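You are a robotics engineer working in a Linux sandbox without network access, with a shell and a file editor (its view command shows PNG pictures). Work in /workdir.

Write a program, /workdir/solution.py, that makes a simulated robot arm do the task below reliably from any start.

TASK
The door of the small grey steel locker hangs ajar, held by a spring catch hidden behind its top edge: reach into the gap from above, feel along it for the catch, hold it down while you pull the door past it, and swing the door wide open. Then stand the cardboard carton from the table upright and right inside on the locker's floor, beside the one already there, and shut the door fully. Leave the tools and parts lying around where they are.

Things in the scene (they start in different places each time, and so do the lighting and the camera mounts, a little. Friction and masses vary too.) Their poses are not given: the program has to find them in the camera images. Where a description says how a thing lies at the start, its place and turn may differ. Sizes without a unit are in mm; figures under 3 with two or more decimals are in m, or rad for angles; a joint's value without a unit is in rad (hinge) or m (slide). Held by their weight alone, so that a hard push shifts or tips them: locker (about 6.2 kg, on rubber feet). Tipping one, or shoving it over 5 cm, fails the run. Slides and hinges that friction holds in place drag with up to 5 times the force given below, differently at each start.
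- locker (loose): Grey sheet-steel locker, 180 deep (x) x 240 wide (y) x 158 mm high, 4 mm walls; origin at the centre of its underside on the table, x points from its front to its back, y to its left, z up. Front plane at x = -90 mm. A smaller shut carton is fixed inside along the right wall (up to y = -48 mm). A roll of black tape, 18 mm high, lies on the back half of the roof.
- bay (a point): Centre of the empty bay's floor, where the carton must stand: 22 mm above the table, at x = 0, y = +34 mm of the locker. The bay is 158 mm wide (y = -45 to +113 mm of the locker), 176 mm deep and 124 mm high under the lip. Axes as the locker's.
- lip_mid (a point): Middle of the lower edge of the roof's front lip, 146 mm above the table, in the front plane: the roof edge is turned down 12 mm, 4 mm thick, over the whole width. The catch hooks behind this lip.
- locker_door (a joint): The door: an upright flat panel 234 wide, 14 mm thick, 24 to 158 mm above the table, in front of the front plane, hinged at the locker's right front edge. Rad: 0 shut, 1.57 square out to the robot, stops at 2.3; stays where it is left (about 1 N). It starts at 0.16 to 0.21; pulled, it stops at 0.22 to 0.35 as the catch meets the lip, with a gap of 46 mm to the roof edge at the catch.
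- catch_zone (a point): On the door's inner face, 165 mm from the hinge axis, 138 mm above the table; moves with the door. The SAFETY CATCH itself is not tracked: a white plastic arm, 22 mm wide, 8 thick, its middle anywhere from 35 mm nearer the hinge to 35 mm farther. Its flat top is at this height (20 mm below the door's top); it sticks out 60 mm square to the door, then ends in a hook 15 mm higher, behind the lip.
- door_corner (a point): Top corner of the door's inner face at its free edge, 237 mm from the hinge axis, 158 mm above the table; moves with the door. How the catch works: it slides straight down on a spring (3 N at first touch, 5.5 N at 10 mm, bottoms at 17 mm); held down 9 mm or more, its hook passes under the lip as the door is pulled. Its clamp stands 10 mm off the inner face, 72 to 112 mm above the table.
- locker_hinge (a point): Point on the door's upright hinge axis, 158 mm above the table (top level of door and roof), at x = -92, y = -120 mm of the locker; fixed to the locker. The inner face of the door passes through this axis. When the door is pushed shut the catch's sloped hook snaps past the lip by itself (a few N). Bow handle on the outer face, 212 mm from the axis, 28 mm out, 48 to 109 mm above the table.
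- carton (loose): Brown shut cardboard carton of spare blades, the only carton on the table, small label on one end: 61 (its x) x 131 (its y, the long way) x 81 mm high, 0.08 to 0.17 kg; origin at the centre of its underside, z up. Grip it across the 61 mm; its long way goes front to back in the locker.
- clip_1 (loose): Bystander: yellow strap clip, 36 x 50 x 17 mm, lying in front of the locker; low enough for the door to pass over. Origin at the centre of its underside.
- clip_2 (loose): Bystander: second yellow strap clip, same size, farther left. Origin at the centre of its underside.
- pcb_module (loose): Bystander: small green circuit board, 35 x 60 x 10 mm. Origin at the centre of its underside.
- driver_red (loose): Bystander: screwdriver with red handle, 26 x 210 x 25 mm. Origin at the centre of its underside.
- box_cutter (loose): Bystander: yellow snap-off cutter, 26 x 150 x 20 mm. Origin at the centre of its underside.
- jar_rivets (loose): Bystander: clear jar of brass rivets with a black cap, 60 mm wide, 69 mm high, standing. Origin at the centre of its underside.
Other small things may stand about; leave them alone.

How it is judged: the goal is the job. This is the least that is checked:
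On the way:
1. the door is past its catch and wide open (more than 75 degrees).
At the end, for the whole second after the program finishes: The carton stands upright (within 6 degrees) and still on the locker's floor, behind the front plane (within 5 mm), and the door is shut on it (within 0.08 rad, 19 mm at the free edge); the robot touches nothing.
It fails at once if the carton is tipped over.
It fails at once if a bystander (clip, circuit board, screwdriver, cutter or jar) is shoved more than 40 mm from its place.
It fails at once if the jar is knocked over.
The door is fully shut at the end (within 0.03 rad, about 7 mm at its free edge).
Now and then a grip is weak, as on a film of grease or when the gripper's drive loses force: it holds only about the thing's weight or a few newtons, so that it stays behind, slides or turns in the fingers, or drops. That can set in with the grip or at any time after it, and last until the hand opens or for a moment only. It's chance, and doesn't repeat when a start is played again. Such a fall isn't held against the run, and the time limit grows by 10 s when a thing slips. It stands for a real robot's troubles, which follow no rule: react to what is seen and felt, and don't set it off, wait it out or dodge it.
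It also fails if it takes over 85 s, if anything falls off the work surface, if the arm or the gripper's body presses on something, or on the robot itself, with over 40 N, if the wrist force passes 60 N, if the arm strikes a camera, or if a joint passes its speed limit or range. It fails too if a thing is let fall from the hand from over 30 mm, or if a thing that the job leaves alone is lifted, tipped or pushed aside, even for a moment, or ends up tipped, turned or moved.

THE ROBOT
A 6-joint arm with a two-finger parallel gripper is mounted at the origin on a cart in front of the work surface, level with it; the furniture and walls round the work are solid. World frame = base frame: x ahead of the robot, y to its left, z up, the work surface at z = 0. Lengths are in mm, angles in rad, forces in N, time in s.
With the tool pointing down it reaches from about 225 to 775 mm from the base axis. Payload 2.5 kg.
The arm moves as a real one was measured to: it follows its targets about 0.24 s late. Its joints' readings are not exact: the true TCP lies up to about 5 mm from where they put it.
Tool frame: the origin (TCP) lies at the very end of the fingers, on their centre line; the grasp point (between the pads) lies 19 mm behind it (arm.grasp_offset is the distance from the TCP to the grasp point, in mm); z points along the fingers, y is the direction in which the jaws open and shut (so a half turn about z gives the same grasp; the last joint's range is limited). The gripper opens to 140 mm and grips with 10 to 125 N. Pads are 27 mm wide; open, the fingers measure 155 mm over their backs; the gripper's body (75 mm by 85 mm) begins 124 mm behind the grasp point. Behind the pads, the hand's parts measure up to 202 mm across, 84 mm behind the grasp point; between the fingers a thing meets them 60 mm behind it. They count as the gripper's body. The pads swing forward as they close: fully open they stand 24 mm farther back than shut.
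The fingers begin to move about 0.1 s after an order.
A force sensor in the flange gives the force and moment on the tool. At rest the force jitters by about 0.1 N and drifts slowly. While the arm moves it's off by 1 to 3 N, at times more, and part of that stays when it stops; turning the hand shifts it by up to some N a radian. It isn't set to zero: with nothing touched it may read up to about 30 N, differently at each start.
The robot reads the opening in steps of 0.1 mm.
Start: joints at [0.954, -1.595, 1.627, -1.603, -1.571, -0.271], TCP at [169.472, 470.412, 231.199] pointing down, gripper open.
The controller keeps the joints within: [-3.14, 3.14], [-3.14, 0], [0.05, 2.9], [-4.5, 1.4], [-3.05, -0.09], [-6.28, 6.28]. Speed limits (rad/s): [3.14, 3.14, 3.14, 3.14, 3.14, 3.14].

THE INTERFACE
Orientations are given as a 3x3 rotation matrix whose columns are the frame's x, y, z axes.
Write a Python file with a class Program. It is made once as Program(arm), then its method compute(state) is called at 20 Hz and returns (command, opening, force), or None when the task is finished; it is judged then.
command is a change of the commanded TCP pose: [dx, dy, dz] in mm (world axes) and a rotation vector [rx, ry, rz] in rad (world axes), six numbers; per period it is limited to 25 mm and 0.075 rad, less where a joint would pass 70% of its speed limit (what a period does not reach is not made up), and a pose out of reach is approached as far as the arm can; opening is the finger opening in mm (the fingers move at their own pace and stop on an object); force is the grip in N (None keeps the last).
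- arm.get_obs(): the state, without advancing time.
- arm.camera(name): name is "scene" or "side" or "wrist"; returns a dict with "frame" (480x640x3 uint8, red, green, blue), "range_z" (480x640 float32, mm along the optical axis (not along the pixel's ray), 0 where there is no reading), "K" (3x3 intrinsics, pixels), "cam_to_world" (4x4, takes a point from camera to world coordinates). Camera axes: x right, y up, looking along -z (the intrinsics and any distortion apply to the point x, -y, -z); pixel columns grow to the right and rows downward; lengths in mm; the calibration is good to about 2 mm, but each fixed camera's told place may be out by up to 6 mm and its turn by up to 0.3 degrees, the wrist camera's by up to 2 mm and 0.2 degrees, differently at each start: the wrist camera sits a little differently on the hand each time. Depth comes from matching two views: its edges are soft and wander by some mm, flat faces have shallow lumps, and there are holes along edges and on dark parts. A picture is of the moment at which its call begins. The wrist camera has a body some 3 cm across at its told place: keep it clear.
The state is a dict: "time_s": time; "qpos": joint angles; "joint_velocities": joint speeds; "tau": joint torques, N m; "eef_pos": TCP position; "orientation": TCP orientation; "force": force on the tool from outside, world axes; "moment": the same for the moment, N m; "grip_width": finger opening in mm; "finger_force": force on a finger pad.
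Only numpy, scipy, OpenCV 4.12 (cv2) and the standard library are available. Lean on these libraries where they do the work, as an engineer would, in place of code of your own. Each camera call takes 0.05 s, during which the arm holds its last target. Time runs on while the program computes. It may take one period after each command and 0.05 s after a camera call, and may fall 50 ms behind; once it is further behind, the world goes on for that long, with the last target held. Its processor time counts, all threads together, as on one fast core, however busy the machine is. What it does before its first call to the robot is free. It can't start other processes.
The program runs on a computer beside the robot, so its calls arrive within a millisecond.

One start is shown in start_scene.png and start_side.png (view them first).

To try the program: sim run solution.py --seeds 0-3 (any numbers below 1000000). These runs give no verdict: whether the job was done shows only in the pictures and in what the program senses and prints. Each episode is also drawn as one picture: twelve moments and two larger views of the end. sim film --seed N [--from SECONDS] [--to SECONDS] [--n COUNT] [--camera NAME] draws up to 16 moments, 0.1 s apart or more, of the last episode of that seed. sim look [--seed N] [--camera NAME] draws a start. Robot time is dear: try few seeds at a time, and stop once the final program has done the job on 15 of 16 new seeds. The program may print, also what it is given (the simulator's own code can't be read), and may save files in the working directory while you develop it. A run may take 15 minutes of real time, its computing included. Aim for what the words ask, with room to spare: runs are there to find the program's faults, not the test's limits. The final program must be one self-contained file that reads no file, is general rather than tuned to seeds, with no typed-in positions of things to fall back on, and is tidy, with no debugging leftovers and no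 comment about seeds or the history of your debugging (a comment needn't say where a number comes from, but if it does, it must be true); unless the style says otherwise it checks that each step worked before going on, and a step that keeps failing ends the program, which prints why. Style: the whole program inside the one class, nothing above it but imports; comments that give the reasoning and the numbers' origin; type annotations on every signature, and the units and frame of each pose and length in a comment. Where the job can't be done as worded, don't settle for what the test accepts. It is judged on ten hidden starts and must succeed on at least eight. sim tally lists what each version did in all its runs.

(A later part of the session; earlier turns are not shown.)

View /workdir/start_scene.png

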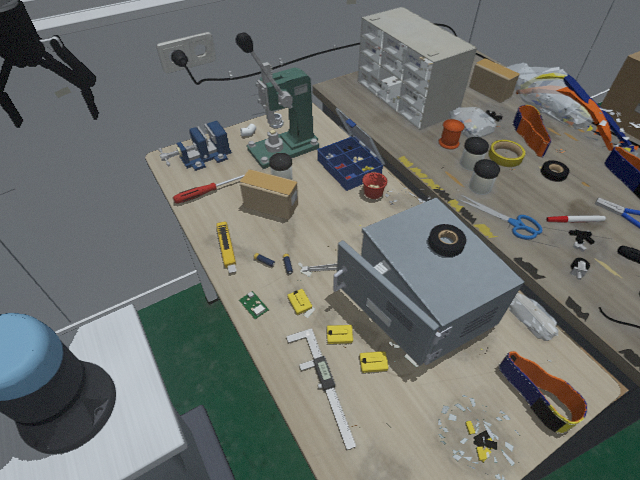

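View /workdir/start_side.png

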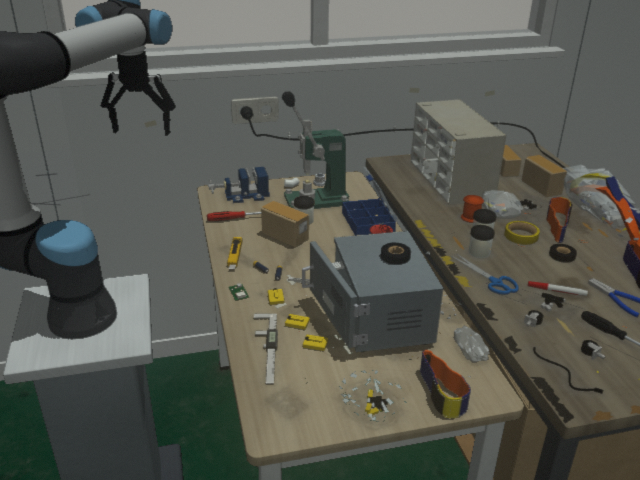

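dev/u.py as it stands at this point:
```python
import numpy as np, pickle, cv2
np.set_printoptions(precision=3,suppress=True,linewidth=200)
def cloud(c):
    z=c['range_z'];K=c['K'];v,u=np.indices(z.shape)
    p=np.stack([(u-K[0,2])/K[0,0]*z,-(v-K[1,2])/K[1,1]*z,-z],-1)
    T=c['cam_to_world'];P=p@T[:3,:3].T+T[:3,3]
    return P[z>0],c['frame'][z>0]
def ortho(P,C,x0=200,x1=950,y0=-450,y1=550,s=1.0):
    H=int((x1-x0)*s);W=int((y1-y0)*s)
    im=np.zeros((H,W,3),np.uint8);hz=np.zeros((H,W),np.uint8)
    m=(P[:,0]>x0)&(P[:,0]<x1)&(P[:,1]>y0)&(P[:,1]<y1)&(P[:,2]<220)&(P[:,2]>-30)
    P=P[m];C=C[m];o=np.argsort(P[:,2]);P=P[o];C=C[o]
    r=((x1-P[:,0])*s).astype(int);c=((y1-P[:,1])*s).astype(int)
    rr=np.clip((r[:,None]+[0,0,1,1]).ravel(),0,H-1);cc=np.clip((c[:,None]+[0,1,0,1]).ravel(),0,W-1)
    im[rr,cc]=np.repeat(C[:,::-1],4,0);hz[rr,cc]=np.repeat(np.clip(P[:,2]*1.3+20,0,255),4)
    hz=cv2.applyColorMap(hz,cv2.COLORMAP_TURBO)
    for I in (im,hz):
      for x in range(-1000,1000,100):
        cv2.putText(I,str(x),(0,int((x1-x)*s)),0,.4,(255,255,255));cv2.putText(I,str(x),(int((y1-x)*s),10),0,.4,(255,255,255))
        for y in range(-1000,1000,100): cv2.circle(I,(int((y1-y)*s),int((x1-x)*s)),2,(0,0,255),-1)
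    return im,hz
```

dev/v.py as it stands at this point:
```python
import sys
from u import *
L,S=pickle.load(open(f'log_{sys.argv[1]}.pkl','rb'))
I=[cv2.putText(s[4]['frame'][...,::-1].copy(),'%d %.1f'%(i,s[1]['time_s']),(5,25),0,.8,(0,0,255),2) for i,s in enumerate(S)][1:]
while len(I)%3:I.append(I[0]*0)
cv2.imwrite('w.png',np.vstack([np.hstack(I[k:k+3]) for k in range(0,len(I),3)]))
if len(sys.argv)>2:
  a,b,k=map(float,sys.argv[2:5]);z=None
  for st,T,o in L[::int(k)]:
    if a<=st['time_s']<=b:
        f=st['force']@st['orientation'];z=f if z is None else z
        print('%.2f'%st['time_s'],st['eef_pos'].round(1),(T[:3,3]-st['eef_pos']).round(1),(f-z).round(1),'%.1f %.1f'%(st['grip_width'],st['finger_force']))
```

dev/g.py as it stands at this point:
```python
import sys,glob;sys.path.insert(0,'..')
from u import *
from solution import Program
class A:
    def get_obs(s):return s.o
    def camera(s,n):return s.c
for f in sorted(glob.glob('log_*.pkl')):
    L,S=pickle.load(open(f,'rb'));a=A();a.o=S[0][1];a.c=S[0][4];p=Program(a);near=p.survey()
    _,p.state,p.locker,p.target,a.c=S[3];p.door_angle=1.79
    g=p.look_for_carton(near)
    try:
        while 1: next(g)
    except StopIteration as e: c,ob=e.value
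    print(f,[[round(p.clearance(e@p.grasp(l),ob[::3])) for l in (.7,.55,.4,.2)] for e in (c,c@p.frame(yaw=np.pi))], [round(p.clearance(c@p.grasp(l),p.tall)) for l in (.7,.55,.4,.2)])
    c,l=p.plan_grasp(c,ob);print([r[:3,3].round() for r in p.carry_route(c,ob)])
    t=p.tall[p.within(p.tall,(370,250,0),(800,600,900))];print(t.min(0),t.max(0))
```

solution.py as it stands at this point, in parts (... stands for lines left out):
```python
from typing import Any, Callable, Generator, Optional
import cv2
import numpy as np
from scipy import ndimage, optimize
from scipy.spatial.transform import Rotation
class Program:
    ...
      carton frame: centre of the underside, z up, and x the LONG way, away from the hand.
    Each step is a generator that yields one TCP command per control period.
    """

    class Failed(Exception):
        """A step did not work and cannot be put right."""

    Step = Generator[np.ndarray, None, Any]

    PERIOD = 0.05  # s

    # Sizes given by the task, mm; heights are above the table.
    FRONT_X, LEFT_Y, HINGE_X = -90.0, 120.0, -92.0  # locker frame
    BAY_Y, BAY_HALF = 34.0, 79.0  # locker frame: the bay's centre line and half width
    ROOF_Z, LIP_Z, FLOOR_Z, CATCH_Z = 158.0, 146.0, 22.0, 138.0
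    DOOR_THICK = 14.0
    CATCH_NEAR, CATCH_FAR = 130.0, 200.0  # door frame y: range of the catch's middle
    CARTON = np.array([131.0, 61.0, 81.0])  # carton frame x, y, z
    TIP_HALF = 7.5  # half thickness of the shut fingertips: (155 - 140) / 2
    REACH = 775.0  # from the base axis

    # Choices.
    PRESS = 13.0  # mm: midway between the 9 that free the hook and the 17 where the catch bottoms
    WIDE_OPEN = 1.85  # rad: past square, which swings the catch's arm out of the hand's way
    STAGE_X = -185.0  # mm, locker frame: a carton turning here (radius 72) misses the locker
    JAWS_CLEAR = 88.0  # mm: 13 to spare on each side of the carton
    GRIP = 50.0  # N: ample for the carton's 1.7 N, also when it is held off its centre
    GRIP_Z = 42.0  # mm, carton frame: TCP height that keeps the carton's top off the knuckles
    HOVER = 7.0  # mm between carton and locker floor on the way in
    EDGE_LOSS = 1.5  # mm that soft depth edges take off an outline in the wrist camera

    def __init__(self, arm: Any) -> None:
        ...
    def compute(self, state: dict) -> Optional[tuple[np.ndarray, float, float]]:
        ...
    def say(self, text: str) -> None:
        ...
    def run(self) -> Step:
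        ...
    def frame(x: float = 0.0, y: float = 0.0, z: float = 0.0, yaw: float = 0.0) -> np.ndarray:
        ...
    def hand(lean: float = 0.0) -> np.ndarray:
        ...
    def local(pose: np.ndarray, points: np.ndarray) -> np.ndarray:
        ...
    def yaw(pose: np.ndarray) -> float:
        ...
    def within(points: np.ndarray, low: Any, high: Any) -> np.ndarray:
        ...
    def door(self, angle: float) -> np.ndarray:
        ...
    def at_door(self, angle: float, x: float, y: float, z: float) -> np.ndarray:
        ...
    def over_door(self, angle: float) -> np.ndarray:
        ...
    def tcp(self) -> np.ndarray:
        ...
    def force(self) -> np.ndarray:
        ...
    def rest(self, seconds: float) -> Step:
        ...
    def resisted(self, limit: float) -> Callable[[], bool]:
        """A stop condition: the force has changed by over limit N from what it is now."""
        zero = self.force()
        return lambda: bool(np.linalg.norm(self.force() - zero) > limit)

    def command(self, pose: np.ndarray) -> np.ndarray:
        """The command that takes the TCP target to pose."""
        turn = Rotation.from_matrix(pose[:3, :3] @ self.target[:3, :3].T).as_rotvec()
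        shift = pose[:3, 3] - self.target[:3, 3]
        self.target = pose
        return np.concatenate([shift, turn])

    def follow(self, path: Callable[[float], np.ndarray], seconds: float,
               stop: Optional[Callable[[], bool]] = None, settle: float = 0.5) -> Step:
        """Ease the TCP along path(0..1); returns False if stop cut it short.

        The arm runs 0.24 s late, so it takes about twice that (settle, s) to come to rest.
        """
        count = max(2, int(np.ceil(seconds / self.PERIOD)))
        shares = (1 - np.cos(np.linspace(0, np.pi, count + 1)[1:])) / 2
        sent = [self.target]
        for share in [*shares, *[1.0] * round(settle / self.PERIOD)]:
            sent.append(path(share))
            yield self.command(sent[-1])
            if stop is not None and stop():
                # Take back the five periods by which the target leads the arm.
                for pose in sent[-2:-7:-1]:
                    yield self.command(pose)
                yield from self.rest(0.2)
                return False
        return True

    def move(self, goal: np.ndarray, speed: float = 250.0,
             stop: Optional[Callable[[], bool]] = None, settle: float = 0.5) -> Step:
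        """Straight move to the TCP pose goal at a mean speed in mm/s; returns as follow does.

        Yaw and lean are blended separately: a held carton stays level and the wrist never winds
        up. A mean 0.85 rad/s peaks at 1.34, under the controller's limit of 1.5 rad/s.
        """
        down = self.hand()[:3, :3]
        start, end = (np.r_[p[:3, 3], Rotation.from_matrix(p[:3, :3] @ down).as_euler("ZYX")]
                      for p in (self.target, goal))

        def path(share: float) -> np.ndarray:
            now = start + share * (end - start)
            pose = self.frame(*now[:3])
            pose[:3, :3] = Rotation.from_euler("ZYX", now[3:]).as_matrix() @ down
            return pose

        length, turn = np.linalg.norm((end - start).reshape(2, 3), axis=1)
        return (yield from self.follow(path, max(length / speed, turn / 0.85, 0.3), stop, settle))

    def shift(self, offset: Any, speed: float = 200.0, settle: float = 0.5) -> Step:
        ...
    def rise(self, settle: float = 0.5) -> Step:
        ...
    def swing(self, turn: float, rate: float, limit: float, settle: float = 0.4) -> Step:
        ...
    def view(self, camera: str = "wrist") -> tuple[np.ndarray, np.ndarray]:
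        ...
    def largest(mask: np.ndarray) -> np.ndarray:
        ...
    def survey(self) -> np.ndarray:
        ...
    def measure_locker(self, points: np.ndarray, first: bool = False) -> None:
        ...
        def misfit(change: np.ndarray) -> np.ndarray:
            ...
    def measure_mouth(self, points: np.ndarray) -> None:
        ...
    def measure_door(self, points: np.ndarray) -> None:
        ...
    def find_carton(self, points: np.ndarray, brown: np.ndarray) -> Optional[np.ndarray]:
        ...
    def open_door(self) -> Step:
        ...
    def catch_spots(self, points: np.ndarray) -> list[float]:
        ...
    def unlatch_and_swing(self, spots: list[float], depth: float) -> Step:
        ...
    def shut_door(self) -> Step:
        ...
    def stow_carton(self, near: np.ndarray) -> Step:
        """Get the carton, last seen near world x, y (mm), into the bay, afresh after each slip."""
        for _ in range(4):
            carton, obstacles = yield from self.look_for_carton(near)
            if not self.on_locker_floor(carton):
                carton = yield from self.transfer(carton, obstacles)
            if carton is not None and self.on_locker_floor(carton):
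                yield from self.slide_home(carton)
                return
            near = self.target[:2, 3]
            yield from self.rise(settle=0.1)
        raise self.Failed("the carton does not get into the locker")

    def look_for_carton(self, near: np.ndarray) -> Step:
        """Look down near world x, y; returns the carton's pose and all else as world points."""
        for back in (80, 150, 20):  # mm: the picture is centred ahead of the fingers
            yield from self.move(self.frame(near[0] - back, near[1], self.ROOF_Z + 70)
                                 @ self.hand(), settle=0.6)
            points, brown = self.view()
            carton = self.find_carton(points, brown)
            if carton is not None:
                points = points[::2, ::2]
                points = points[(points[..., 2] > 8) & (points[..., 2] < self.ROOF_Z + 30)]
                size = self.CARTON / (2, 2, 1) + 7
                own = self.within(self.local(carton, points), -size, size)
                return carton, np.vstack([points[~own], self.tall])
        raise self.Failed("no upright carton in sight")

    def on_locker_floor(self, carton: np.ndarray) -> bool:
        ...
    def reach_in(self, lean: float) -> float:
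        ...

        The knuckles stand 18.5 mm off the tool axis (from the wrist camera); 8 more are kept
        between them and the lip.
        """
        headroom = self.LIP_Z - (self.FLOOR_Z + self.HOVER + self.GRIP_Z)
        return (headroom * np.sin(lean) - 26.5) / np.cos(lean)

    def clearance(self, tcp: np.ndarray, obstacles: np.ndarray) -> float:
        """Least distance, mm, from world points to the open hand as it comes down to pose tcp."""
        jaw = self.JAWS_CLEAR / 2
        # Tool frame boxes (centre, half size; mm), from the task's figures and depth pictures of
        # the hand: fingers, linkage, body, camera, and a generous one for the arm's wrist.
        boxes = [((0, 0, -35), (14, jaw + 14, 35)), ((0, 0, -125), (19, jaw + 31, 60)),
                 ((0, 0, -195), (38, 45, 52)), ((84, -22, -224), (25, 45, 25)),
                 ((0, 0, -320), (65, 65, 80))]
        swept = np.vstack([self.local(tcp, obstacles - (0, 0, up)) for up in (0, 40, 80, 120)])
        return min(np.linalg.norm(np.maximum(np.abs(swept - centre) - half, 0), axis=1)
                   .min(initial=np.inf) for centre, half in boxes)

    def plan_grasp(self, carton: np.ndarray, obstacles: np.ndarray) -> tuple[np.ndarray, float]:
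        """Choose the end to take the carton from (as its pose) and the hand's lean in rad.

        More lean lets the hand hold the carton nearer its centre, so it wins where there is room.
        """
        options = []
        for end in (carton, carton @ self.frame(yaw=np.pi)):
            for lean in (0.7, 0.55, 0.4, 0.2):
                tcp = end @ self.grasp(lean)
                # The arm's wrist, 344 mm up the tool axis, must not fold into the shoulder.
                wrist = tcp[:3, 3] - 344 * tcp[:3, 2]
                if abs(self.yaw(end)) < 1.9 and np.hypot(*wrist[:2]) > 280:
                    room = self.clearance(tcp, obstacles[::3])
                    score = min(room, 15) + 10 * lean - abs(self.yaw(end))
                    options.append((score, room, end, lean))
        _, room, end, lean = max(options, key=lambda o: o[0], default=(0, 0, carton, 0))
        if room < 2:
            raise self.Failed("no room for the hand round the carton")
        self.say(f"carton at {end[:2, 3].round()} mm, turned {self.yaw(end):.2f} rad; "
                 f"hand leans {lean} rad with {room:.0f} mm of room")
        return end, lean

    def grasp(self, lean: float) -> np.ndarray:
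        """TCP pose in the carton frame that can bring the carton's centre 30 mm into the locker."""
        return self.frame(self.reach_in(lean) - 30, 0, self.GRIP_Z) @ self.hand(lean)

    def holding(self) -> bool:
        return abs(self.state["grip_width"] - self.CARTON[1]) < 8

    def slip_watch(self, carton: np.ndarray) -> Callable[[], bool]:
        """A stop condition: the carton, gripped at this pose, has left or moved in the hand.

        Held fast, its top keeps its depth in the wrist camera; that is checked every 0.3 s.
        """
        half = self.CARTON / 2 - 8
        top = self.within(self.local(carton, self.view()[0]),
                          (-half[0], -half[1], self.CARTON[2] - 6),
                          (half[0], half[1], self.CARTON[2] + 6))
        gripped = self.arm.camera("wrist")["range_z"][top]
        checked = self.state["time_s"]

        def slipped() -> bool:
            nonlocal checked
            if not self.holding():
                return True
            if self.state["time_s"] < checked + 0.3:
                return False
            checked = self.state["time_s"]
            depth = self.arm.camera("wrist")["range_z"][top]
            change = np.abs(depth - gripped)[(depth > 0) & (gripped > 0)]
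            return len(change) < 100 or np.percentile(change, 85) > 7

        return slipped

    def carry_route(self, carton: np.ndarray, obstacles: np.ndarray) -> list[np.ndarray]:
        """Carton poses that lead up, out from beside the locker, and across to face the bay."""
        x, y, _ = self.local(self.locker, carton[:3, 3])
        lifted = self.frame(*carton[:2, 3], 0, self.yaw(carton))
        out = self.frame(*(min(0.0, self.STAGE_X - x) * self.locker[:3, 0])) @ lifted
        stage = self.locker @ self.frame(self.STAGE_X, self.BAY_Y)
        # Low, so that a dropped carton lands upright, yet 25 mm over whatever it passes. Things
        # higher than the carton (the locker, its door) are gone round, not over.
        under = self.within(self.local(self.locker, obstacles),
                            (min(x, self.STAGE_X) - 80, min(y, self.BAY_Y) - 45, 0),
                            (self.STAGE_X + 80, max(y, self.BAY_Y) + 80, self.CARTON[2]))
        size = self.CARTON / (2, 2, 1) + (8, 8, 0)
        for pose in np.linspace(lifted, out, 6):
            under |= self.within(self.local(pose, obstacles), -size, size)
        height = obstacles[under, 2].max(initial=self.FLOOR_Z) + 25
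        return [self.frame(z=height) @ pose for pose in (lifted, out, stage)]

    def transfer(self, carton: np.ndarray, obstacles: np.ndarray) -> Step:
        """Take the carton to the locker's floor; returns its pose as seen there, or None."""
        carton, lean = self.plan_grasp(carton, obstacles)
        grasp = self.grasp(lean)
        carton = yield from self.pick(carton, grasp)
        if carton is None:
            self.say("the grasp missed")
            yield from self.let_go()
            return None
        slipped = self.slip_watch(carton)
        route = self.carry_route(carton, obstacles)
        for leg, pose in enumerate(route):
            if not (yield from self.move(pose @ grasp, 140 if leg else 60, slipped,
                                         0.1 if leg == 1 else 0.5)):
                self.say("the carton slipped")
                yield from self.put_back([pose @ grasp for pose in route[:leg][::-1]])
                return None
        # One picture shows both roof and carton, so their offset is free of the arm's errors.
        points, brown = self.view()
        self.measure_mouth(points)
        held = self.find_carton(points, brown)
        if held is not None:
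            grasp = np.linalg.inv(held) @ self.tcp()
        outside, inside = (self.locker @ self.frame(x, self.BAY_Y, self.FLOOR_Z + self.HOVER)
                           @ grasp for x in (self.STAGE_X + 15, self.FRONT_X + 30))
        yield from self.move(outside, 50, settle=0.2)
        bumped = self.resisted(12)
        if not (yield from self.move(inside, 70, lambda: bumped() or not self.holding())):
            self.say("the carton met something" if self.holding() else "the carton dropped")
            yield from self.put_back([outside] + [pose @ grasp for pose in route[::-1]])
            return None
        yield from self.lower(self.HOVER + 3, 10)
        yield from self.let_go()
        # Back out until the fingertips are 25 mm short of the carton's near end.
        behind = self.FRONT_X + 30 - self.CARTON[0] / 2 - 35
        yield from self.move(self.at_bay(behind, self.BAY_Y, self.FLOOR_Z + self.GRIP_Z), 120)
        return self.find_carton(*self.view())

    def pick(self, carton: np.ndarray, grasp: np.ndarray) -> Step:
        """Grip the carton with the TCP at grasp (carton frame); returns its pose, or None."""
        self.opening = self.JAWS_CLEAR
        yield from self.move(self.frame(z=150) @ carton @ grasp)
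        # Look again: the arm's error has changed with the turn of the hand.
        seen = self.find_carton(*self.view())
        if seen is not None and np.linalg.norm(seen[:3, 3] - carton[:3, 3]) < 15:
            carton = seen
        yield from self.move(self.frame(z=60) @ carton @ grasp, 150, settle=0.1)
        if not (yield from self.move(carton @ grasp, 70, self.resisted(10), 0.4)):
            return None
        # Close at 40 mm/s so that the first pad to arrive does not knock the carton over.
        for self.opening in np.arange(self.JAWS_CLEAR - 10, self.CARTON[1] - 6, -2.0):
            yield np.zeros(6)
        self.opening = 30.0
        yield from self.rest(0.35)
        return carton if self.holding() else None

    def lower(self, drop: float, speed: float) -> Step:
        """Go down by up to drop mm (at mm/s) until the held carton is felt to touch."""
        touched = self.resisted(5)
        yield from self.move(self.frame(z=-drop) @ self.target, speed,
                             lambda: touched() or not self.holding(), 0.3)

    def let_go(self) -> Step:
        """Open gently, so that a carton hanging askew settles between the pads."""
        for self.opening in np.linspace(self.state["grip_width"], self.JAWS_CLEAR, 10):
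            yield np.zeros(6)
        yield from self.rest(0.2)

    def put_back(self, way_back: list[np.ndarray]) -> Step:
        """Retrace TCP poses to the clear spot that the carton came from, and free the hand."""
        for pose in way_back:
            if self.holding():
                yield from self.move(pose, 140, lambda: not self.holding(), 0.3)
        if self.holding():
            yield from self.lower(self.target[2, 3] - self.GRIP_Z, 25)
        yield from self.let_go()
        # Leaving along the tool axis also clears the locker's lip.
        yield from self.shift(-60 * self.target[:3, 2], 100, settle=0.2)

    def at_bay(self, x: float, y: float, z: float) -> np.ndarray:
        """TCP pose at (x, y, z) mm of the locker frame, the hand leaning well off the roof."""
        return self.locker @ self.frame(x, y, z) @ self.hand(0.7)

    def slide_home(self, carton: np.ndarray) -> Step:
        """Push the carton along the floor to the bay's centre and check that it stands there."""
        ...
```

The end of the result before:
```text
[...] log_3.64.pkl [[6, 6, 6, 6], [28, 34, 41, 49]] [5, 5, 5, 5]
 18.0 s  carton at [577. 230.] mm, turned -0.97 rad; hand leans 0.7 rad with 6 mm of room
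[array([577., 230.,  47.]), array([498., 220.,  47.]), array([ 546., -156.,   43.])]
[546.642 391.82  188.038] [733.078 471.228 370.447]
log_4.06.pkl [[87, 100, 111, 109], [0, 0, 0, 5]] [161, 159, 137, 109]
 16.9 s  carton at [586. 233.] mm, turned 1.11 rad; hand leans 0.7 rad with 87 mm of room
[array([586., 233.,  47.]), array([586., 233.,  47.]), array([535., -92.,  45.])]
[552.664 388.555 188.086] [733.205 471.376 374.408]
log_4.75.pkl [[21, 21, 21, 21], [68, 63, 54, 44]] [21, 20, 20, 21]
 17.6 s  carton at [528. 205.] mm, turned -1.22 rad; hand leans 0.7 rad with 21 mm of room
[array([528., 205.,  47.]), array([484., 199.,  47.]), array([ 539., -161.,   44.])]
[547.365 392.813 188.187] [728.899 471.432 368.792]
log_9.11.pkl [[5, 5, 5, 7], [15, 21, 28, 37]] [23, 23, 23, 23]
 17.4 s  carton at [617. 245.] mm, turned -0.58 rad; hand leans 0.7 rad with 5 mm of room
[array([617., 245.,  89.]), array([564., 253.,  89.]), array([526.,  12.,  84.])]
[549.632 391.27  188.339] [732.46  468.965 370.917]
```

```bash
cd /workdir/dev; cat > m.py <<'E'
import sys,glob;sys.path.insert(0,'..')
from u import *
from solution import Program as P
for f in sorted(glob.glob('log_*.pkl')):
    L,S=pickle.load(open(f,'rb'));z0=S[2][2][2,3]
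    t=np.array([l[0]['time_s'] for l in L]);z=np.array([l[0]['eef_pos'][2] for l in L])-z0;ff=np.array([l[0]['finger_force'] for l in L])
    i=np.argmax((z<144)&(ff>.5)&(t<12));print(f,'contact',z[i-1:i+1],'min',z[t<12].min().round(1),'ff',ff[np.argmin(z[t<12])].round(2),end=' ')
    a,b=S[5][4]['range_z'][170:380,330:400],S[6][4]['range_z'][170:380,330:400];print(np.percentile(abs(a-b)[(a>0)&(b>0)],[50,85,99]),end=' ')
    Q,C=cloud(S[1][4]);T=(Q-S[1][1]['eef_pos'])@S[1][1]['orientation'];m=P.within(T,(5,-10,-30),(20,10,-8));print(np.median(T[m],0))
E
python3 m.py; python3 v.py 9.11 46 52 2
```

```text
log_0.31.pkl contact [139.884 138.41 ] min 125.5 ff 3.02 [0.626 1.326 2.347] [ 11.634  -1.78  -20.163]
log_0.86.pkl contact [138.353 136.851] min 125.4 ff 2.87 [0.626 1.322 2.336] [ 12.459  -3.016 -20.005]
log_3.50.pkl contact [139.892 138.383] min 125.5 ff 2.98 [0.622 1.327 2.371] [ 13.095  -0.886 -18.496]
log_3.64.pkl contact [139.863 138.39 ] min 125.5 ff 3.02 [0.62  1.321 2.33 ] [ 13.227  -0.846 -19.525]
log_4.06.pkl contact [138.373 136.808] min 125.3 ff 2.86 [0.624 1.325 2.432] [ 12.535  -0.083 -19.379]
log_4.75.pkl contact [138.35  136.863] min 125.5 ff 2.91 [0.618 1.327 2.334] [ 12.602  -1.939 -20.078]
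log_9.11.pkl contact [141.311 139.881] min 125.5 ff 3.16 [2.111 3.339 4.801] [ 13.835  -1.98  -20.335]
46.05 [500.   -5.6 129.9] [ 4.1  2.8 -0. ] [0. 0. 0.] -0.0 0.8
46.15 [501.1  -4.9 129.9] [5.6 3.6 0. ] [0.5 0.1 0.8] -0.0 0.8
46.25 [502.8  -3.9 129.9] [ 7.2  4.4 -0. ] [-0.   0.1  0.4] -0.0 0.8
46.35 [505.   -2.6 129.9] [ 8.8  5.1 -0. ] [ 0.4 -0.2 -0.1] -0.0 0.8
46.45 [507.8  -1.  129.9] [10.2  5.6  0. ] [ 0.5 -0.5  1.5] -0.0 0.8
46.55 [511.1   0.8 129.8] [11.6  5.9  0.1] [ 0.2 -0.4  0.8] -0.0 0.8
46.65 [514.9   2.7 129.9] [12.9  6.1  0. ] [-0.  -1.   1.2] -0.0 0.8
46.75 [519.3   4.7 129.9] [13.9  6.1  0. ] [-1.  -0.8  0.9] -0.0 0.8
46.85 [523.9   6.8 129.9] [14.9  6.   0. ] [ 0.8 -1.5  0.7] -0.0 0.8
46.95 [529.    8.9 129.9] [15.5  5.7  0. ] [ 1.6 -0.4  1.5] -0.0 0.8
47.05 [534.3  10.8 129.8] [16.   5.3  0.1] [1.8 0.2 2.1] -0.0 0.9
47.15 [539.5  12.5 129.8] [16.6  5.   0.1] [ 1.9  5.6 -1.6] -0.0 3.4
47.25 [545.1  14.2 129.8] [16.5  4.4  0.1] [2.8 1.6 1.9] -0.0 0.9
47.35 [551.3  16.  129.9] [15.8  3.5 -0. ] [-0.5 -1.2  0.2] -0.0 0.0
47.45 [556.9  17.3 129.9] [15.3  2.9 -0. ] [ 0.6 -0.3  0. ] -0.0 0.8
47.55 [562.4  18.3 129.9] [14.5  2.4  0. ] [2.  1.5 0.4] -0.0 0.8
47.65 [567.7  19.2 129.9] [13.4  1.9 -0. ] [3.  0.6 0.7] -0.0 0.8
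47.75 [572.6  19.8 129.9] [12.2  1.4  0. ] [ 3.4 -0.6  0.3] -0.0 0.8
47.85 [577.1  20.4 129.8] [10.8  1.   0.1] [ 1.3 -0.2  0.4] -0.0 0.8
47.95 [581.3  20.7 129.9] [ 9.2  0.7 -0. ] [ 1.3 -0.  -0.6] -0.0 0.8
48.05 [584.8  21.  129.9] [7.4 0.5 0. ] [ 1.9  0.4 -0.7] -0.0 0.8
48.15 [587.7  21.1 129.8] [5.6 0.4 0.1] [2.4 1.4 0.8] -0.0 0.8
48.25 [590.   21.2 129.8] [3.7 0.3 0.1] [2.9 0.6 0.2] -0.0 0.8
48.35 [591.6  21.2 129.8] [2.  0.2 0.1] [2.4 0.1 0.5] -0.0 0.8
48.45 [592.6  21.2 129.8] [1.1 0.2 0.1] [ 2.1 -1.  -0. ] -0.0 0.8
48.55 [593.   21.3 129.8] [0.6 0.2 0.1] [ 2.4 -0.5 -0. ] -0.0 0.8
48.65 [593.3  21.3 129.9] [0.3 0.2 0. ] [ 2.5 -0.3 -0.3] -0.0 0.8
48.75 [593.4  21.3 129.8] [0.3 0.2 0.1] [ 2.4 -0.4  0.1] -0.0 0.8
48.85 [593.4  21.2 129.8] [0.4 0.2 0.1] [ 2.4 -0.6 -0.1] -0.0 0.8
48.95 [593.5  21.3 129.8] [0.5 0.2 0.1] [ 2.5 -0.3 -0.2] -0.0 0.8
49.05 [593.5  21.3 129.8] [0.7 0.2 0.1] [ 2.4 -0.2  0. ] -0.0 0.8
49.15 [593.7  21.3 129.8] [0.8 0.2 0.1] [ 2.2  0.1 -0.1] -0.0 0.8
49.25 [593.9  21.3 129.8] [1.  0.2 0.1] [ 2.3  0.2 -0.2] -0.0 0.8
49.35 [594.1  21.3 129.8] [1.2 0.2 0.1] [ 2.5 -0.2 -0.3] -0.0 0.8
49.45 [594.4  21.3 129.8] [1.3 0.2 0.1] [ 2.7 -0.3 -1.1] -0.0 0.8
49.55 [594.8  21.3 129.8] [1.5 0.2 0.1] [ 2.3 -0.9 -0.2] -0.0 0.8
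49.65 [595.2  21.3 129.8] [1.6 0.2 0.1] [ 2.7 -0.6 -0.1] -0.0 0.8
49.75 [595.7  21.3 129.8] [1.7 0.2 0.1] [ 2.6 -0.2 -0.6] -0.0 0.8
49.85 [596.3  21.2 129.8] [1.8 0.2 0.1] [ 2.7  0.3 -0.3] -0.0 0.8
49.95 [596.8  21.2 129.8] [1.9 0.2 0.1] [ 2.7  0.1 -0.2] -0.0 0.8
50.05 [597.4  21.2 129.8] [2.  0.2 0.1] [ 3.2  0.2 -0. ] -0.0 0.8
50.15 [597.9  21.2 129.8] [2.2 0.1 0.1] [ 3.7  3.  -1.8] -0.0 2.3
50.25 [598.2  21.2 129.7] [1.9 0.2 0.2] [ 4.3  8.1 -4.2] -0.0 4.5
50.35 [598.4  21.2 129.8] [1.  0.2 0.1] [ 4.4 12.6 -6.3] -0.0 6.8
50.45 [598.5  21.2 129.8] [0.3 0.2 0.1] [ 4.4 13.3 -6.6] -0.0 7.2
50.55 [598.4  21.2 129.8] [0.4 0.2 0.1] [ 4.6 11.  -5.1] -0.0 6.1
50.65 [598.2  21.2 129.8] [0.5 0.3 0.1] [ 4.2  8.3 -3.2] -0.0 4.8
50.75 [598.2  21.2 129.8] [-1.9  0.5  0.1] [ 4.3  6.9 -2.6] -0.0 4.1
50.85 [598.   21.1 129.8] [-6.7  1.2  0.1] [ 4.   3.  -0.7] -0.0 2.4
50.95 [596.9  21.6 129.9] [-8.1  1.1  0. ] [ 1.  -2.3  1.4] -0.0 0.0
51.05 [594.   22.  129.9] [-5.2  0.6  0. ] [ 1.4 -2.8  0.6] -0.0 0.0
51.15 [591.6  22.3 130. ] [-2.7  0.3 -0.1] [ 0.9 -2.8  0.3] -0.0 0.0
51.25 [590.1  22.5 130. ] [-1.3  0.1 10.2] [ 0.3 -3.1  0.7] -0.0 0.0
51.35 [589.3  22.6 130.8] [-0.4  0.1 35.5] [ 0.5 -2.3  1. ] -0.0 0.0
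51.45 [588.9  22.6 137.8] [-0.1 -0.  58.2] [ 0.8 -2.   2.6] -0.0 0.0
51.55 [589.2  22.6 154.3] [-0.3  0.  61.1] [ 0.5 -2.2  2.1] -0.0 0.0
51.65 [589.8  22.5 176.4] [-0.2  0.9 42.9] [ 0.3 -1.6  0.3] -0.0 0.0
51.75 [590.   22.5 196. ] [ 5.1  6.5 33.3] [ 1.2 -1.4 -0.8] -0.0 0.0
51.85 [590.6  23.5 209.3] [13.5 14.6 36.2] [ 1.3 -1.7 -0.7] -0.0 0.0
51.95 [593.8  27.  221.1] [19.2 20.2 40.5] [ 0.2 -1.8  0.6] -0.0 0.0
```

```bash
cd /workdir; python3 - <<'E'
s=open('solution.py').read()
def cut(a,b,new):
    global s
    i=s.index(a);j=s.index(b,i);s=s[:i]+new+s[j:]
def rep(a,b):
    global s
    assert s.count(a)==1,a
    s=s.replace(a,b)
cut("    PRESS =","    WIDE_OPEN","    PRESS = 14.0  # mm: midway from hook free (9) to bottomed (17), plus 1 that the arm gives\n")
rep("88.0  # mm: 13 to","81.0  # mm: 10 to")
cut("    GRIP = 50","    GRIP_Z","    GRIP = 30.0  # N: ample for the carton's 1.7 N, also when it is held off its centre\n")
rep("    Step = Generator[np.ndarray, None, Any]\n","    Step = Generator[np.ndarray, None, Any]\n    Check = Optional[Callable[[], bool]]\n")
rep('''"""A stop condition: the force has''','''"""A check that the force has''')
cut("    def follow(","        down = self.hand()",'''    def follow(self, path: Callable[[float], np.ndarray], seconds: float, blocked: Check = None,
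               settle: float = 0.5, slipped: Check = None) -> Step:
        """Ease the TCP along the poses path(0..1); returns False if a check cut it short.

        The arm runs 0.24 s late, so it takes about twice that (settle, s) to come to rest.
        """
        count = max(2, int(np.ceil(seconds / self.PERIOD)))
        shares = (1 - np.cos(np.linspace(0, np.pi, count + 1)[1:])) / 2
        sent = [self.target]
        for share in [*shares, *[1.0] * round(settle / self.PERIOD)]:
            sent.append(path(share))
            yield self.command(sent[-1])
            if blocked is not None and blocked():
                # Take back the five periods by which the target leads the arm.
                for pose in sent[-2:-7:-1]:
                    yield self.command(pose)
                yield from self.rest(0.2)
                return False
            if slipped is not None and slipped():
                # Only halt: backing up could ram a carton that now hangs lower into the table.
                yield from self.rest(0.5)
                return False
        return True

    def move(self, goal: np.ndarray, speed: float = 250.0, blocked: Check = None,
             settle: float = 0.5, slipped: Check = None) -> Step:
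        """Straight move to the TCP pose goal at a mean speed in mm/s; returns as follow does.

        Yaw and lean are blended separately: a held carton stays level and the wrist never winds
        up. A mean 0.85 rad/s peaks at 1.34, under the controller's limit of 1.5 rad/s.
        """
''')
rep('''        return (yield from self.follow(path, max(length / speed, turn / 0.85, 0.3), stop, settle))
''','''        seconds = max(length / speed, turn / 0.85, 0.3)
        return (yield from self.follow(path, seconds, blocked, settle, slipped))
''')
rep('''                points = points[(points[..., 2] > 8) & (points[..., 2] < self.ROOF_Z + 30)]
                size = self.CARTON / (2, 2, 1) + 7
                own = self.within(self.local(carton, points), -size, size)
''','''                height = points[..., 2] - self.locker[2, 3]
                points = points[(height > 7) & (height < self.ROOF_Z + 30)]
                size = self.CARTON / (2, 2, 1) + 7
                own = self.within(self.local(carton, points), -size, size)
''')
cut("    def clearance(","    def plan_grasp",'''    def clearance(self, tcp: np.ndarray, obstacles: np.ndarray) -> float:
        """Least distance, mm, from world points to the open hand going to pose tcp and away."""
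        jaw = self.JAWS_CLEAR / 2
        # Tool frame boxes (centre, half size; mm), from the task's figures and depth pictures of
        # the hand: pads, fingers, linkage, body, camera, and a generous one for the arm's wrist.
        boxes = [((0, 0, -20), (14, jaw + 8, 20)), ((0, 0, -55), (14, jaw + 14, 15)),
                 ((0, 0, -130), (19, jaw + 31, 60)), ((0, 0, -195), (38, 45, 52)),
                 ((84, -22, -224), (25, 25, 25)), ((0, 0, -320), (65, 65, 80))]
        # It comes straight down, and leaves at carrying height toward the locker's front.
        offsets = [(0, 0, up) for up in (0, 35, 70, 110, 150)]
        offsets += [self.locker[:3, :3] @ (-out, 0, 45) for out in (40, 80)]
        swept = np.vstack([self.local(tcp, obstacles - offset) for offset in offsets])
        swept = swept[self.within(swept, (-100, -100, -430), (140, 100, 30))]
        return min(np.linalg.norm(np.maximum(np.abs(swept - centre) - half, 0), axis=1)
                   .min(initial=25.0) for centre, half in boxes)

''')
rep("abs(self.yaw(end)) < 1.9","abs(self.yaw(end)) < 2.3")
rep("min(room, 15) + 10 * lean - abs(self.yaw(end))","min(room, 12) + 10 * lean - 3 * abs(self.yaw(end))")
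rep("obstacles[::3])","obstacles[::2])")
rep("with {room:.0f} mm of room","with {room:.0f} mm of room or more")
cut("    def slip_watch(","    def pick(",'''    def slip_watch(self, carton: np.ndarray) -> Callable[[], bool]:
        """A check that the carton, gripped at this pose, has left the hand or moved in it.

        Held fast, its top keeps its depth in the wrist camera to 1.5 mm. A picture holds the arm
        up for a period, so one is taken only every 0.25 s.
        """
        half = self.CARTON / 2 - 8
        top = self.within(self.local(carton, self.view()[0]),
                          (-half[0], -half[1], self.CARTON[2] - 6),
                          (half[0], half[1], self.CARTON[2] + 6))
        gripped = self.arm.camera("wrist")["range_z"][top]
        checked = self.state["time_s"]

        def slipped() -> bool:
            nonlocal checked
            if not self.holding():
                return True
            if self.state["time_s"] < checked + 0.24:
                return False
            checked = self.state["time_s"]
            depth = self.arm.camera("wrist")["range_z"][top]
            change = np.abs(depth - gripped)[(depth > 0) & (gripped > 0)]
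            return len(change) < 100 or np.percentile(change, 85) > 6

        return slipped

    def highest_under(self, place: np.ndarray, obstacles: np.ndarray) -> float:
        """Height, mm, of what is beneath a carton at place (world x, y in mm, and yaw), or 0.

        Things higher than the carton (the locker, its door) are gone round, not over.
        """
        size = self.CARTON / (2, 2, 1) + (8, 8, 0)
        under = self.local(self.frame(place[0], place[1], 0, place[2]), obstacles)
        return float(under[self.within(under, -size, size), 2].max(initial=0))

    def carry_route(self, carton: np.ndarray, obstacles: np.ndarray) -> list[np.ndarray]:
        """Carton poses that lead up, out from beside the locker, and across to face the bay."""
        # Places are world x, y (mm) and yaw.
        start = np.array([*carton[:2, 3], self.yaw(carton)])
        back = max(0.0, self.local(self.locker, carton[:3, 3])[0] - self.STAGE_X)
        out = start - back * self.locker[:3, 0]
        stage = self.locker @ self.frame(self.STAGE_X, self.BAY_Y)
        end = np.array([*stage[:2, 3], self.yaw(stage)])
        # Low, so that a dropped carton lands upright, yet 25 mm over whatever it passes.
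        size = np.array([-self.FRONT_X, self.LEFT_Y, self.ROOF_Z]) + 8
        loose = obstacles[~self.within(self.local(self.locker, obstacles), -size, size)]
        passed = [*np.linspace(start, out, 4), *np.linspace(out, end, 10)]
        height = 25 + max(self.FLOOR_Z, *(self.highest_under(place, loose) for place in passed))
        return [self.frame(x, y, height, yaw) for x, y, yaw in (start, out, end)]

    def transfer(self, carton: np.ndarray, obstacles: np.ndarray) -> Step:
        """Take the carton to the locker's floor; returns its pose as seen there, or None."""
        carton, lean = self.plan_grasp(carton, obstacles)
        grasp = self.grasp(lean)
        carton = yield from self.pick(carton, grasp)
        if carton is None:
            self.say("the grasp missed")
            yield from self.let_go()
            return None
        slipped = self.slip_watch(carton)
        route = [pose @ grasp for pose in self.carry_route(carton, obstacles)]
        for leg, (speed, settle) in enumerate(((60, 0.4), (140, 0.1), (140, 0.5))):
            if not (yield from self.move(route[leg], speed, self.resisted(25), settle, slipped)):
                yield from self.put_down(route[:leg], obstacles)
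                return None
        # One picture shows both roof and carton, so their offset is free of the arm's errors.
        points, brown = self.view()
        self.measure_mouth(points)
        held = self.find_carton(points, brown)
        if held is not None:
            grasp = np.linalg.inv(held) @ self.tcp()
        # Slope in from midway between floor and lip (43 mm to share), for room if it sags.
        outside, inside = (self.locker @ self.frame(x, self.BAY_Y, self.FLOOR_Z + z) @ grasp
                           for x, z in ((self.STAGE_X, 22), (self.SET_X, self.HOVER)))
        yield from self.move(outside, 50, settle=0.1)
        if not (yield from self.move(inside, 60, self.resisted(10), 0.4, slipped)):
            # Within 15 mm of the end, the carton's centre is over the floor anyway.
            if np.linalg.norm(self.target[:3, 3] - inside[:3, 3]) > 15:
                yield from self.put_down(route + [outside], obstacles)
                return None
        yield from self.lower(self.HOVER + 3)
        yield from self.let_go()
        # Back out until the fingertips are 25 mm short of the carton's near end.
        behind = self.SET_X - self.CARTON[0] / 2 - 35
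        yield from self.move(self.at_bay(behind, self.BAY_Y, self.FLOOR_Z + self.GRIP_Z), 120)
        return self.find_carton(*self.view())

''')
rep('''        """TCP pose in the carton frame that can bring the carton's centre 30 mm into the locker."""
        return self.frame(self.reach_in(lean) - 30, 0, self.GRIP_Z) @ self.hand(lean)''','''        """TCP pose in the carton frame, leaning by lean rad, that can take the carton to SET_X."""
        along = self.FRONT_X + self.reach_in(lean) - self.SET_X
        return self.frame(along, 0, self.GRIP_Z) @ self.hand(lean)''')
rep("    JAWS_CLEAR =","    SET_X = -60.0  # mm, locker frame: let go here, the carton's centre is 30 inside the floor\n    JAWS_CLEAR =")
cut("    def lower(","    def let_go",'''    def lower(self, drop: float) -> Step:
        """Creep down by up to drop mm until the held carton is felt to touch."""
        yield from self.move(self.frame(z=-drop) @ self.target, 9, self.resisted(5), 0.3,
                             lambda: not self.holding())

''')
cut("    def put_back(","    def at_bay",'''    def hanging_height(self) -> float:
        """Height over the table, mm, of the held carton's lowest corner; 0 if it is not seen."""
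        held = self.find_carton(*self.view()) if self.holding() else None
        if held is None:
            return 0.0
        return float(held[2, 3] - np.abs(held[2, :2]) @ self.CARTON[:2] / 2 - self.locker[2, 3])

    def put_down(self, passed: list[np.ndarray], obstacles: np.ndarray) -> Step:
        """Stand an insecure carton on bare table, back along the TCP poses passed if need be."""
        self.say("the carton slipped or met something" if self.holding() else "the carton dropped")
        # Where it has sunk in the fingers, go back that much higher, within the lip's headroom.
        sag = np.clip(self.target[2, 3] - self.GRIP_Z - self.hanging_height(), 0, 15)
        for pose in reversed(passed):
            place = np.array([*self.target[:2, 3], self.yaw(self.target)])
            x, y, _ = self.local(self.locker, self.target[:3, 3])
            at_mouth = x > self.STAGE_X + 10 and y < self.LEFT_Y
            if not self.holding() or not (at_mouth or self.highest_under(place, obstacles) > 0):
                break
            yield from self.move(self.frame(z=sag) @ pose, 60 if at_mouth else 120,
                                 self.resisted(20), 0.4, lambda: not self.holding())
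        height = self.hanging_height()
        if height > 12:
            yield from self.move(self.frame(z=10 - height) @ self.target, 25, self.resisted(6),
                                 0.2, lambda: not self.holding())
        if self.holding():
            yield from self.lower(15)
        yield from self.let_go()
        # Leaving along the tool axis also clears the locker's lip.
        yield from self.shift(-80 * self.target[:3, 2], 120, settle=0.2)

''')
rep('''            near = self.target[:2, 3]
''','''            # The hand has drawn back some 60 mm from wherever it left the carton.
            near = (self.target @ self.frame(z=80))[:2, 3]
''')
open('solution.py','w').write(s)
E
cat > dev/inj.txt <<'E'

_Q=Program
class Program(_Q):
    # dev-only fault injection: open the jaws for n ticks at a place
    left=None
    def compute(s,st):
        r=super().compute(st)
        if r is None: return r
        x,y,z=s.local(s.locker,st['eef_pos'])
        cond,n,w={'4.06':(y<70,12,70),'0.31':(x>-125 and y<60,12,70),'3.50':(y<120,1,62)}.get(s.id,(z>46,6,62))
        if s.left is None and s.opening==30 and s.holding() and cond: s.left=n;s.say(f'INJECT {n}')
        if s.left: s.left-=1;return r[0],w,r[2]
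        return r
E
(cd dev; python3 g.py | grep -v '^\['); cat solution.py dev/dbg.txt dev/inj.txt > dev/inj.py; time sim run dev/inj.py --seeds 0,2,3,12
```

```text
log_0.31.pkl [[25, 25, 25, 25], [0, 0, 0, 25]] [25, 25, 25, 25]
 17.5 s  carton at [517. 199.] mm, turned 1.34 rad; hand leans 0.7 rad with 25 mm of room or more
log_0.86.pkl [[12, 12, 12, 12], [24, 25, 25, 25]] [25, 25, 25, 25]
 17.8 s  carton at [589. 195.] mm, turned 0.72 rad; hand leans 0.7 rad with 12 mm of room or more
log_3.50.pkl [[25, 25, 25, 25], [25, 25, 25, 25]] [25, 25, 25, 25]
 18.0 s  carton at [599. 130.] mm, turned 0.72 rad; hand leans 0.7 rad with 25 mm of room or more
log_3.64.pkl [[6, 6, 6, 6], [25, 25, 25, 25]] [5, 5, 5, 5]
 18.0 s  carton at [577. 230.] mm, turned 2.17 rad; hand leans 0.7 rad with 25 mm of room or more
log_4.06.pkl [[25, 25, 25, 25], [0, 0, 0, 0]] [25, 25, 25, 25]
 16.9 s  carton at [586. 233.] mm, turned 1.11 rad; hand leans 0.7 rad with 25 mm of room or more
log_4.75.pkl [[21, 20, 20, 21], [25, 25, 25, 25]] [21, 20, 20, 21]
 17.6 s  carton at [528. 205.] mm, turned -1.22 rad; hand leans 0.7 rad with 23 mm of room or more
log_9.11.pkl [[10, 13, 15, 16], [22, 25, 25, 25]] [22, 19, 22, 23]
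 17.4 s  carton at [617. 245.] mm, turned -0.58 rad; hand leans 0.55 rad with 13 mm of room or more
seed 0: stopped at 85.00 s: out of time (85.0 s, 0.2 s of it while the program computed)
  peaks (forces smoothed over 0.04 s; joint_speed as a share of its limit): {'wrist_N': 20.6, 'joint_speed': 0.5}
  printed:
      0.0 s     L [ 701.9 -166.     2.2] -0.212
      4.2 s     L [ 710.8 -159.    -2.1] -0.182
      4.2 s  locker at [ 711. -159.] mm, turned -0.18 rad, door at 0.185 rad
      9.2 s  felt 6.7 N at 195 mm from the hinge
     14.8 s  door pulled to 1.80 rad
     17.4 s     C [585.6 232.9  -2.3] 1.120 up [ 0.004 -0.004]
     17.4 s  carton at [586. 233.] mm, turned 1.12 rad; hand leans 0.7 rad with 25 mm of room or more
     19.6 s     C [585.5 228.5  -3. ] 1.118 up [-0.003  0.004]
     27.1 s  INJECT 12
     27.8 s  the carton dropped
     31.3 s     C [535.7 -73.4   7.2] -0.106 up [ 0.126 -0.045]
     31.3 s  carton at [536. -73.] mm, turned -0.11 rad; hand leans 0.7 rad with 25 mm of room or more
     32.6 s     C [535.4 -75.4   6.9] -0.102 up [ 0.126 -0.04 ]
     38.4 s     C [534.9 -90.5  46.1] -0.184 up [-0.001 -0.004]
     41.2 s  the carton slipped or met something
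     41.2 s     C [ 626.4 -109.    29. ] -0.177 up [ 0.002 -0.002]
     45.5 s     C [535.1 -74.2  46.1] -0.108 up [-0.001 -0.003]
     52.0 s     C [530.5 -72.3   7.3] -0.111 up [ 0.123 -0.052]
     52.0 s  carton at [530. -72.] mm, turned -0.11 rad; hand leans 0.7 rad with 25 mm of room or more
     53.4 s     C [530.8 -74.    7. ] -0.107 up [ 0.122 -0.046]
     59.1 s     C [530.6 -90.4  46.1] -0.180 up [ 0.004 -0.002]
     62.0 s  the carton slipped or met something
     62.0 s     C [ 626.5 -109.1   29. ] -0.175 up [ 0.002 -0.001]
     66.2 s     C [529.9 -72.5  46.1] -0.098 up [ 0.004 -0.002]
     72.7 s     C [525.5 -71.1   7.3] -0.110 up [ 0.121 -0.06 ]
     72.7 s  carton at [525. -71.] mm, turned -0.11 rad; hand leans 0.7 rad with 25 mm of room or more
     74.0 s     C [525.4 -72.5   7.1] -0.109 up [ 0.12  -0.054]
     79.8 s     C [530.8 -90.2  46.1] -0.184 up [ 0.001 -0.005]
     82.5 s  the carton slipped or met something
     82.5 s     C [ 626.4 -108.5   29.1] -0.171 up [ 0.002 -0.002]
seed 2: ran (81.78 s, 0.47 s of it while the program computed)
  peaks (forces smoothed over 0.04 s; joint_speed as a share of its limit): {'wrist_N': 25.04, 'joint_speed': 0.61}
  printed:
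      0.0 s     L [ 692.8 -163.8   -1. ] -0.152
      4.2 s     L [ 701.1 -163.3   -4. ] -0.155
      4.2 s  locker at [ 701. -163.] mm, turned -0.15 rad, door at 0.172 rad
      9.4 s  felt 7.0 N at 175 mm from the hinge
     15.0 s  door pulled to 1.80 rad
     17.6 s     C [517.8 199.4  -3.6] 1.356 up [0.005 0.002]
     17.6 s  carton at [518. 199.] mm, turned 1.36 rad; hand leans 0.7 rad with 25 mm of room or more
     19.9 s     C [517.9 196.6  -4.4] 1.345 up [-0.002  0.001]
     28.3 s     C [524.2 -99.8  46.6] -0.149 up [ 0.001 -0.001]
     30.5 s  INJECT 12
     31.2 s  the carton dropped
     34.8 s     C [ 594.  -115.6   13. ] -0.085 up [-0.247  0.038]
     34.8 s  carton at [ 594. -116.] mm, turned -0.09 rad; hand leans 0.7 rad with 25 mm of room or more
     36.6 s     C [ 597.8 -116.8   13.5] -0.099 up [-0.247  0.041]
     41.0 s  the carton slipped or met something
     41.0 s     C [ 594.  -114.8   46.7] -0.105 up [ 0.001 -0.006]
     41.0 s     C [ 593.8 -115.    46.7] -0.115 up [ 0.001 -0.007]
     47.6 s     C [ 589.5 -115.8   12.3] -0.065 up [-0.231  0.036]
     47.6 s  carton at [ 589. -116.] mm, turned -0.06 rad; hand leans 0.7 rad with 25 mm of room or more
     49.3 s     C [ 590.8 -116.7   12.1] -0.081 up [-0.231  0.04 ]
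     53.9 s  the carton slipped or met something
     53.9 s     C [ 585.  -114.8   43.2] -0.080 up [ 0.044 -0.006]
     53.9 s     C [ 585.3 -114.8   43.2] -0.080 up [ 0.044 -0.007]
     60.5 s     C [ 577.9 -116.4   10.7] -0.014 up [-0.205  0.028]
     60.5 s  carton at [ 578. -116.] mm, turned -0.01 rad; hand leans 0.7 rad with 23 mm of room or more
     62.2 s     C [ 578.4 -116.9   10.3] -0.017 up [-0.205  0.033]
     68.2 s     C [520.3 -99.9  46.8] -0.146 up [-0.004 -0.007]
     71.0 s  the carton slipped or met something
     71.0 s     C [ 616.6 -117.5   28. ] -0.169 up [ 0.002 -0.001]
     75.4 s     C [ 576.  -115.    46.8] -0.017 up [-0.002 -0.006]
     80.5 s  giving up: the carton does not get into the locker
    log 0.31
seed 3: stopped at 85.00 s: out of time (85.0 s, 0.18 s of it while the program computed)
  peaks (forces smoothed over 0.04 s; joint_speed as a share of its limit): {'wrist_N': 23.42, 'joint_speed': 0.44}
  printed:
      0.0 s     L [ 7.003e+02 -1.460e+02 -1.000e-01] 0.016
      4.0 s     L [ 706.8 -142.5   -3.5] 0.041
      4.0 s  locker at [ 707. -142.] mm, turned 0.04 rad, door at 0.199 rad
      9.9 s  felt 7.0 N at 138 mm from the hinge
     15.6 s  door pulled to 1.78 rad
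     17.9 s     C [598.8 130.3  -3.6] 0.702 up [ 0.003 -0.001]
     17.9 s  carton at [599. 130.] mm, turned 0.70 rad; hand leans 0.7 rad with 25 mm of room or more
     19.7 s     C [597.9 128.1  -3.4] 0.726 up [0.002 0.002]
     26.7 s  INJECT 1
     27.6 s  the carton slipped or met something
     27.6 s     C [ 518.4 -107.    36.9] 0.077 up [0.026 0.005]
     31.1 s     C [594.3 127.8  45.3] 0.742 up [0.018 0.019]
     38.7 s     C [597.7 130.   -3.7] 0.719 up [0.002 0.   ]
     38.7 s  carton at [598. 130.] mm, turned 0.72 rad; hand leans 0.7 rad with 25 mm of room or more
     40.5 s     C [597.3 127.7  -3.4] 0.740 up [0.002 0.002]
     48.8 s     C [ 520.4 -114.6   47. ] 0.040 up [ 0.001 -0.   ]
     51.6 s  the carton slipped or met something
     51.6 s     C [ 613.7 -110.8   29.4] 0.046 up [ 0.003 -0.002]
     57.9 s     C [595.  128.3  47. ] 0.736 up [0.002 0.   ]
     65.7 s     C [598.3 129.3  -3.7] 0.730 up [ 0.003 -0.   ]
     65.7 s  carton at [598. 129.] mm, turned 0.73 rad; hand leans 0.7 rad with 25 mm of room or more
     67.4 s     C [597.6 127.1  -3.3] 0.725 up [0.    0.003]
     75.6 s     C [ 517.3 -113.2   47.1] 0.047 up [ 0.002 -0.003]
     78.4 s  the carton slipped or met something
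     78.4 s     C [ 614.3 -111.2   29.4] 0.038 up [0.002 0.   ]
     84.7 s     C [595.2 128.3  47.1] 0.735 up [ 0.003 -0.001]
seed 12: stopped at 85.00 s: out of time (85.0 s, 0.21 s of it while the program computed)
  peaks (forces smoothed over 0.04 s; joint_speed as a share of its limit): {'wrist_N': 23.09, 'joint_speed': 0.47}
  printed:
      0.0 s     L [700.2 -96.8  -1. ] -0.125
      4.2 s     L [706.5 -91.8  -1.9] -0.118
      4.2 s  locker at [707. -92.] mm, turned -0.12 rad, door at 0.204 rad
      9.1 s  felt 6.0 N at 190 mm from the hinge
     14.6 s  door pulled to 1.79 rad
     16.7 s     C [608.1 134.6  -2. ] 0.513 up [ 0.004 -0.003]
     16.7 s  carton at [608. 135.] mm, turned 0.51 rad; hand leans 0.7 rad with 24 mm of room or more
     18.3 s     C [605.4 132.4  -1.5] 0.515 up [0.001 0.002]
     21.6 s  INJECT 6
     22.4 s  the carton slipped or met something
     22.4 s     C [602.6 132.7   0.7] 0.525 up [0.007 0.002]
     22.4 s     C [602.5 132.7   0.8] 0.505 up [0.007 0.002]
     27.5 s     C [604.9 134.2  -2. ] 0.509 up [ 0.004 -0.004]
     27.5 s  carton at [605. 134.] mm, turned 0.51 rad; hand leans 0.7 rad with 25 mm of room or more
     29.1 s     C [602.3 132.1  -1.5] 0.507 up [0.003 0.001]
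     36.4 s     C [527.1 -34.5  46.4] -0.108 up [0.001 0.   ]
     39.3 s  the carton slipped or met something
     39.3 s     C [619.9 -45.3  30.6] -0.130 up [ 0.003 -0.001]
     44.9 s     C [600.4 133.8  46.4] 0.509 up [0.001 0.   ]
     52.4 s     C [605.  134.7  -2. ] 0.501 up [ 0.003 -0.002]
     52.4 s  carton at [605. 135.] mm, turned 0.50 rad; hand leans 0.7 rad with 25 mm of room or more
     54.1 s     C [602.1 132.7  -1.5] 0.523 up [-0.001  0.004]
     61.4 s     C [524.  -32.2  46.3] -0.127 up [ 0.002 -0.003]
     68.1 s     C [633.9 -47.   20.7] -0.118 up [0.002 0.005]
     68.1 s  carton set down at x = -74, y = 34 mm of the locker
     72.6 s  carton 25 mm behind the front, 81 mm high
seed 0 drawn, picture: /workdir/pics/film_19_0.png
seed 2 drawn, picture: /workdir/pics/film_19_2.png
seed 3 drawn, picture: /workdir/pics/film_19_3.png
seed 12 drawn, picture: /workdir/pics/film_19_12.png
4 run

real	11m20.619s
user	0m0.094s
sys	0m0.037s
```

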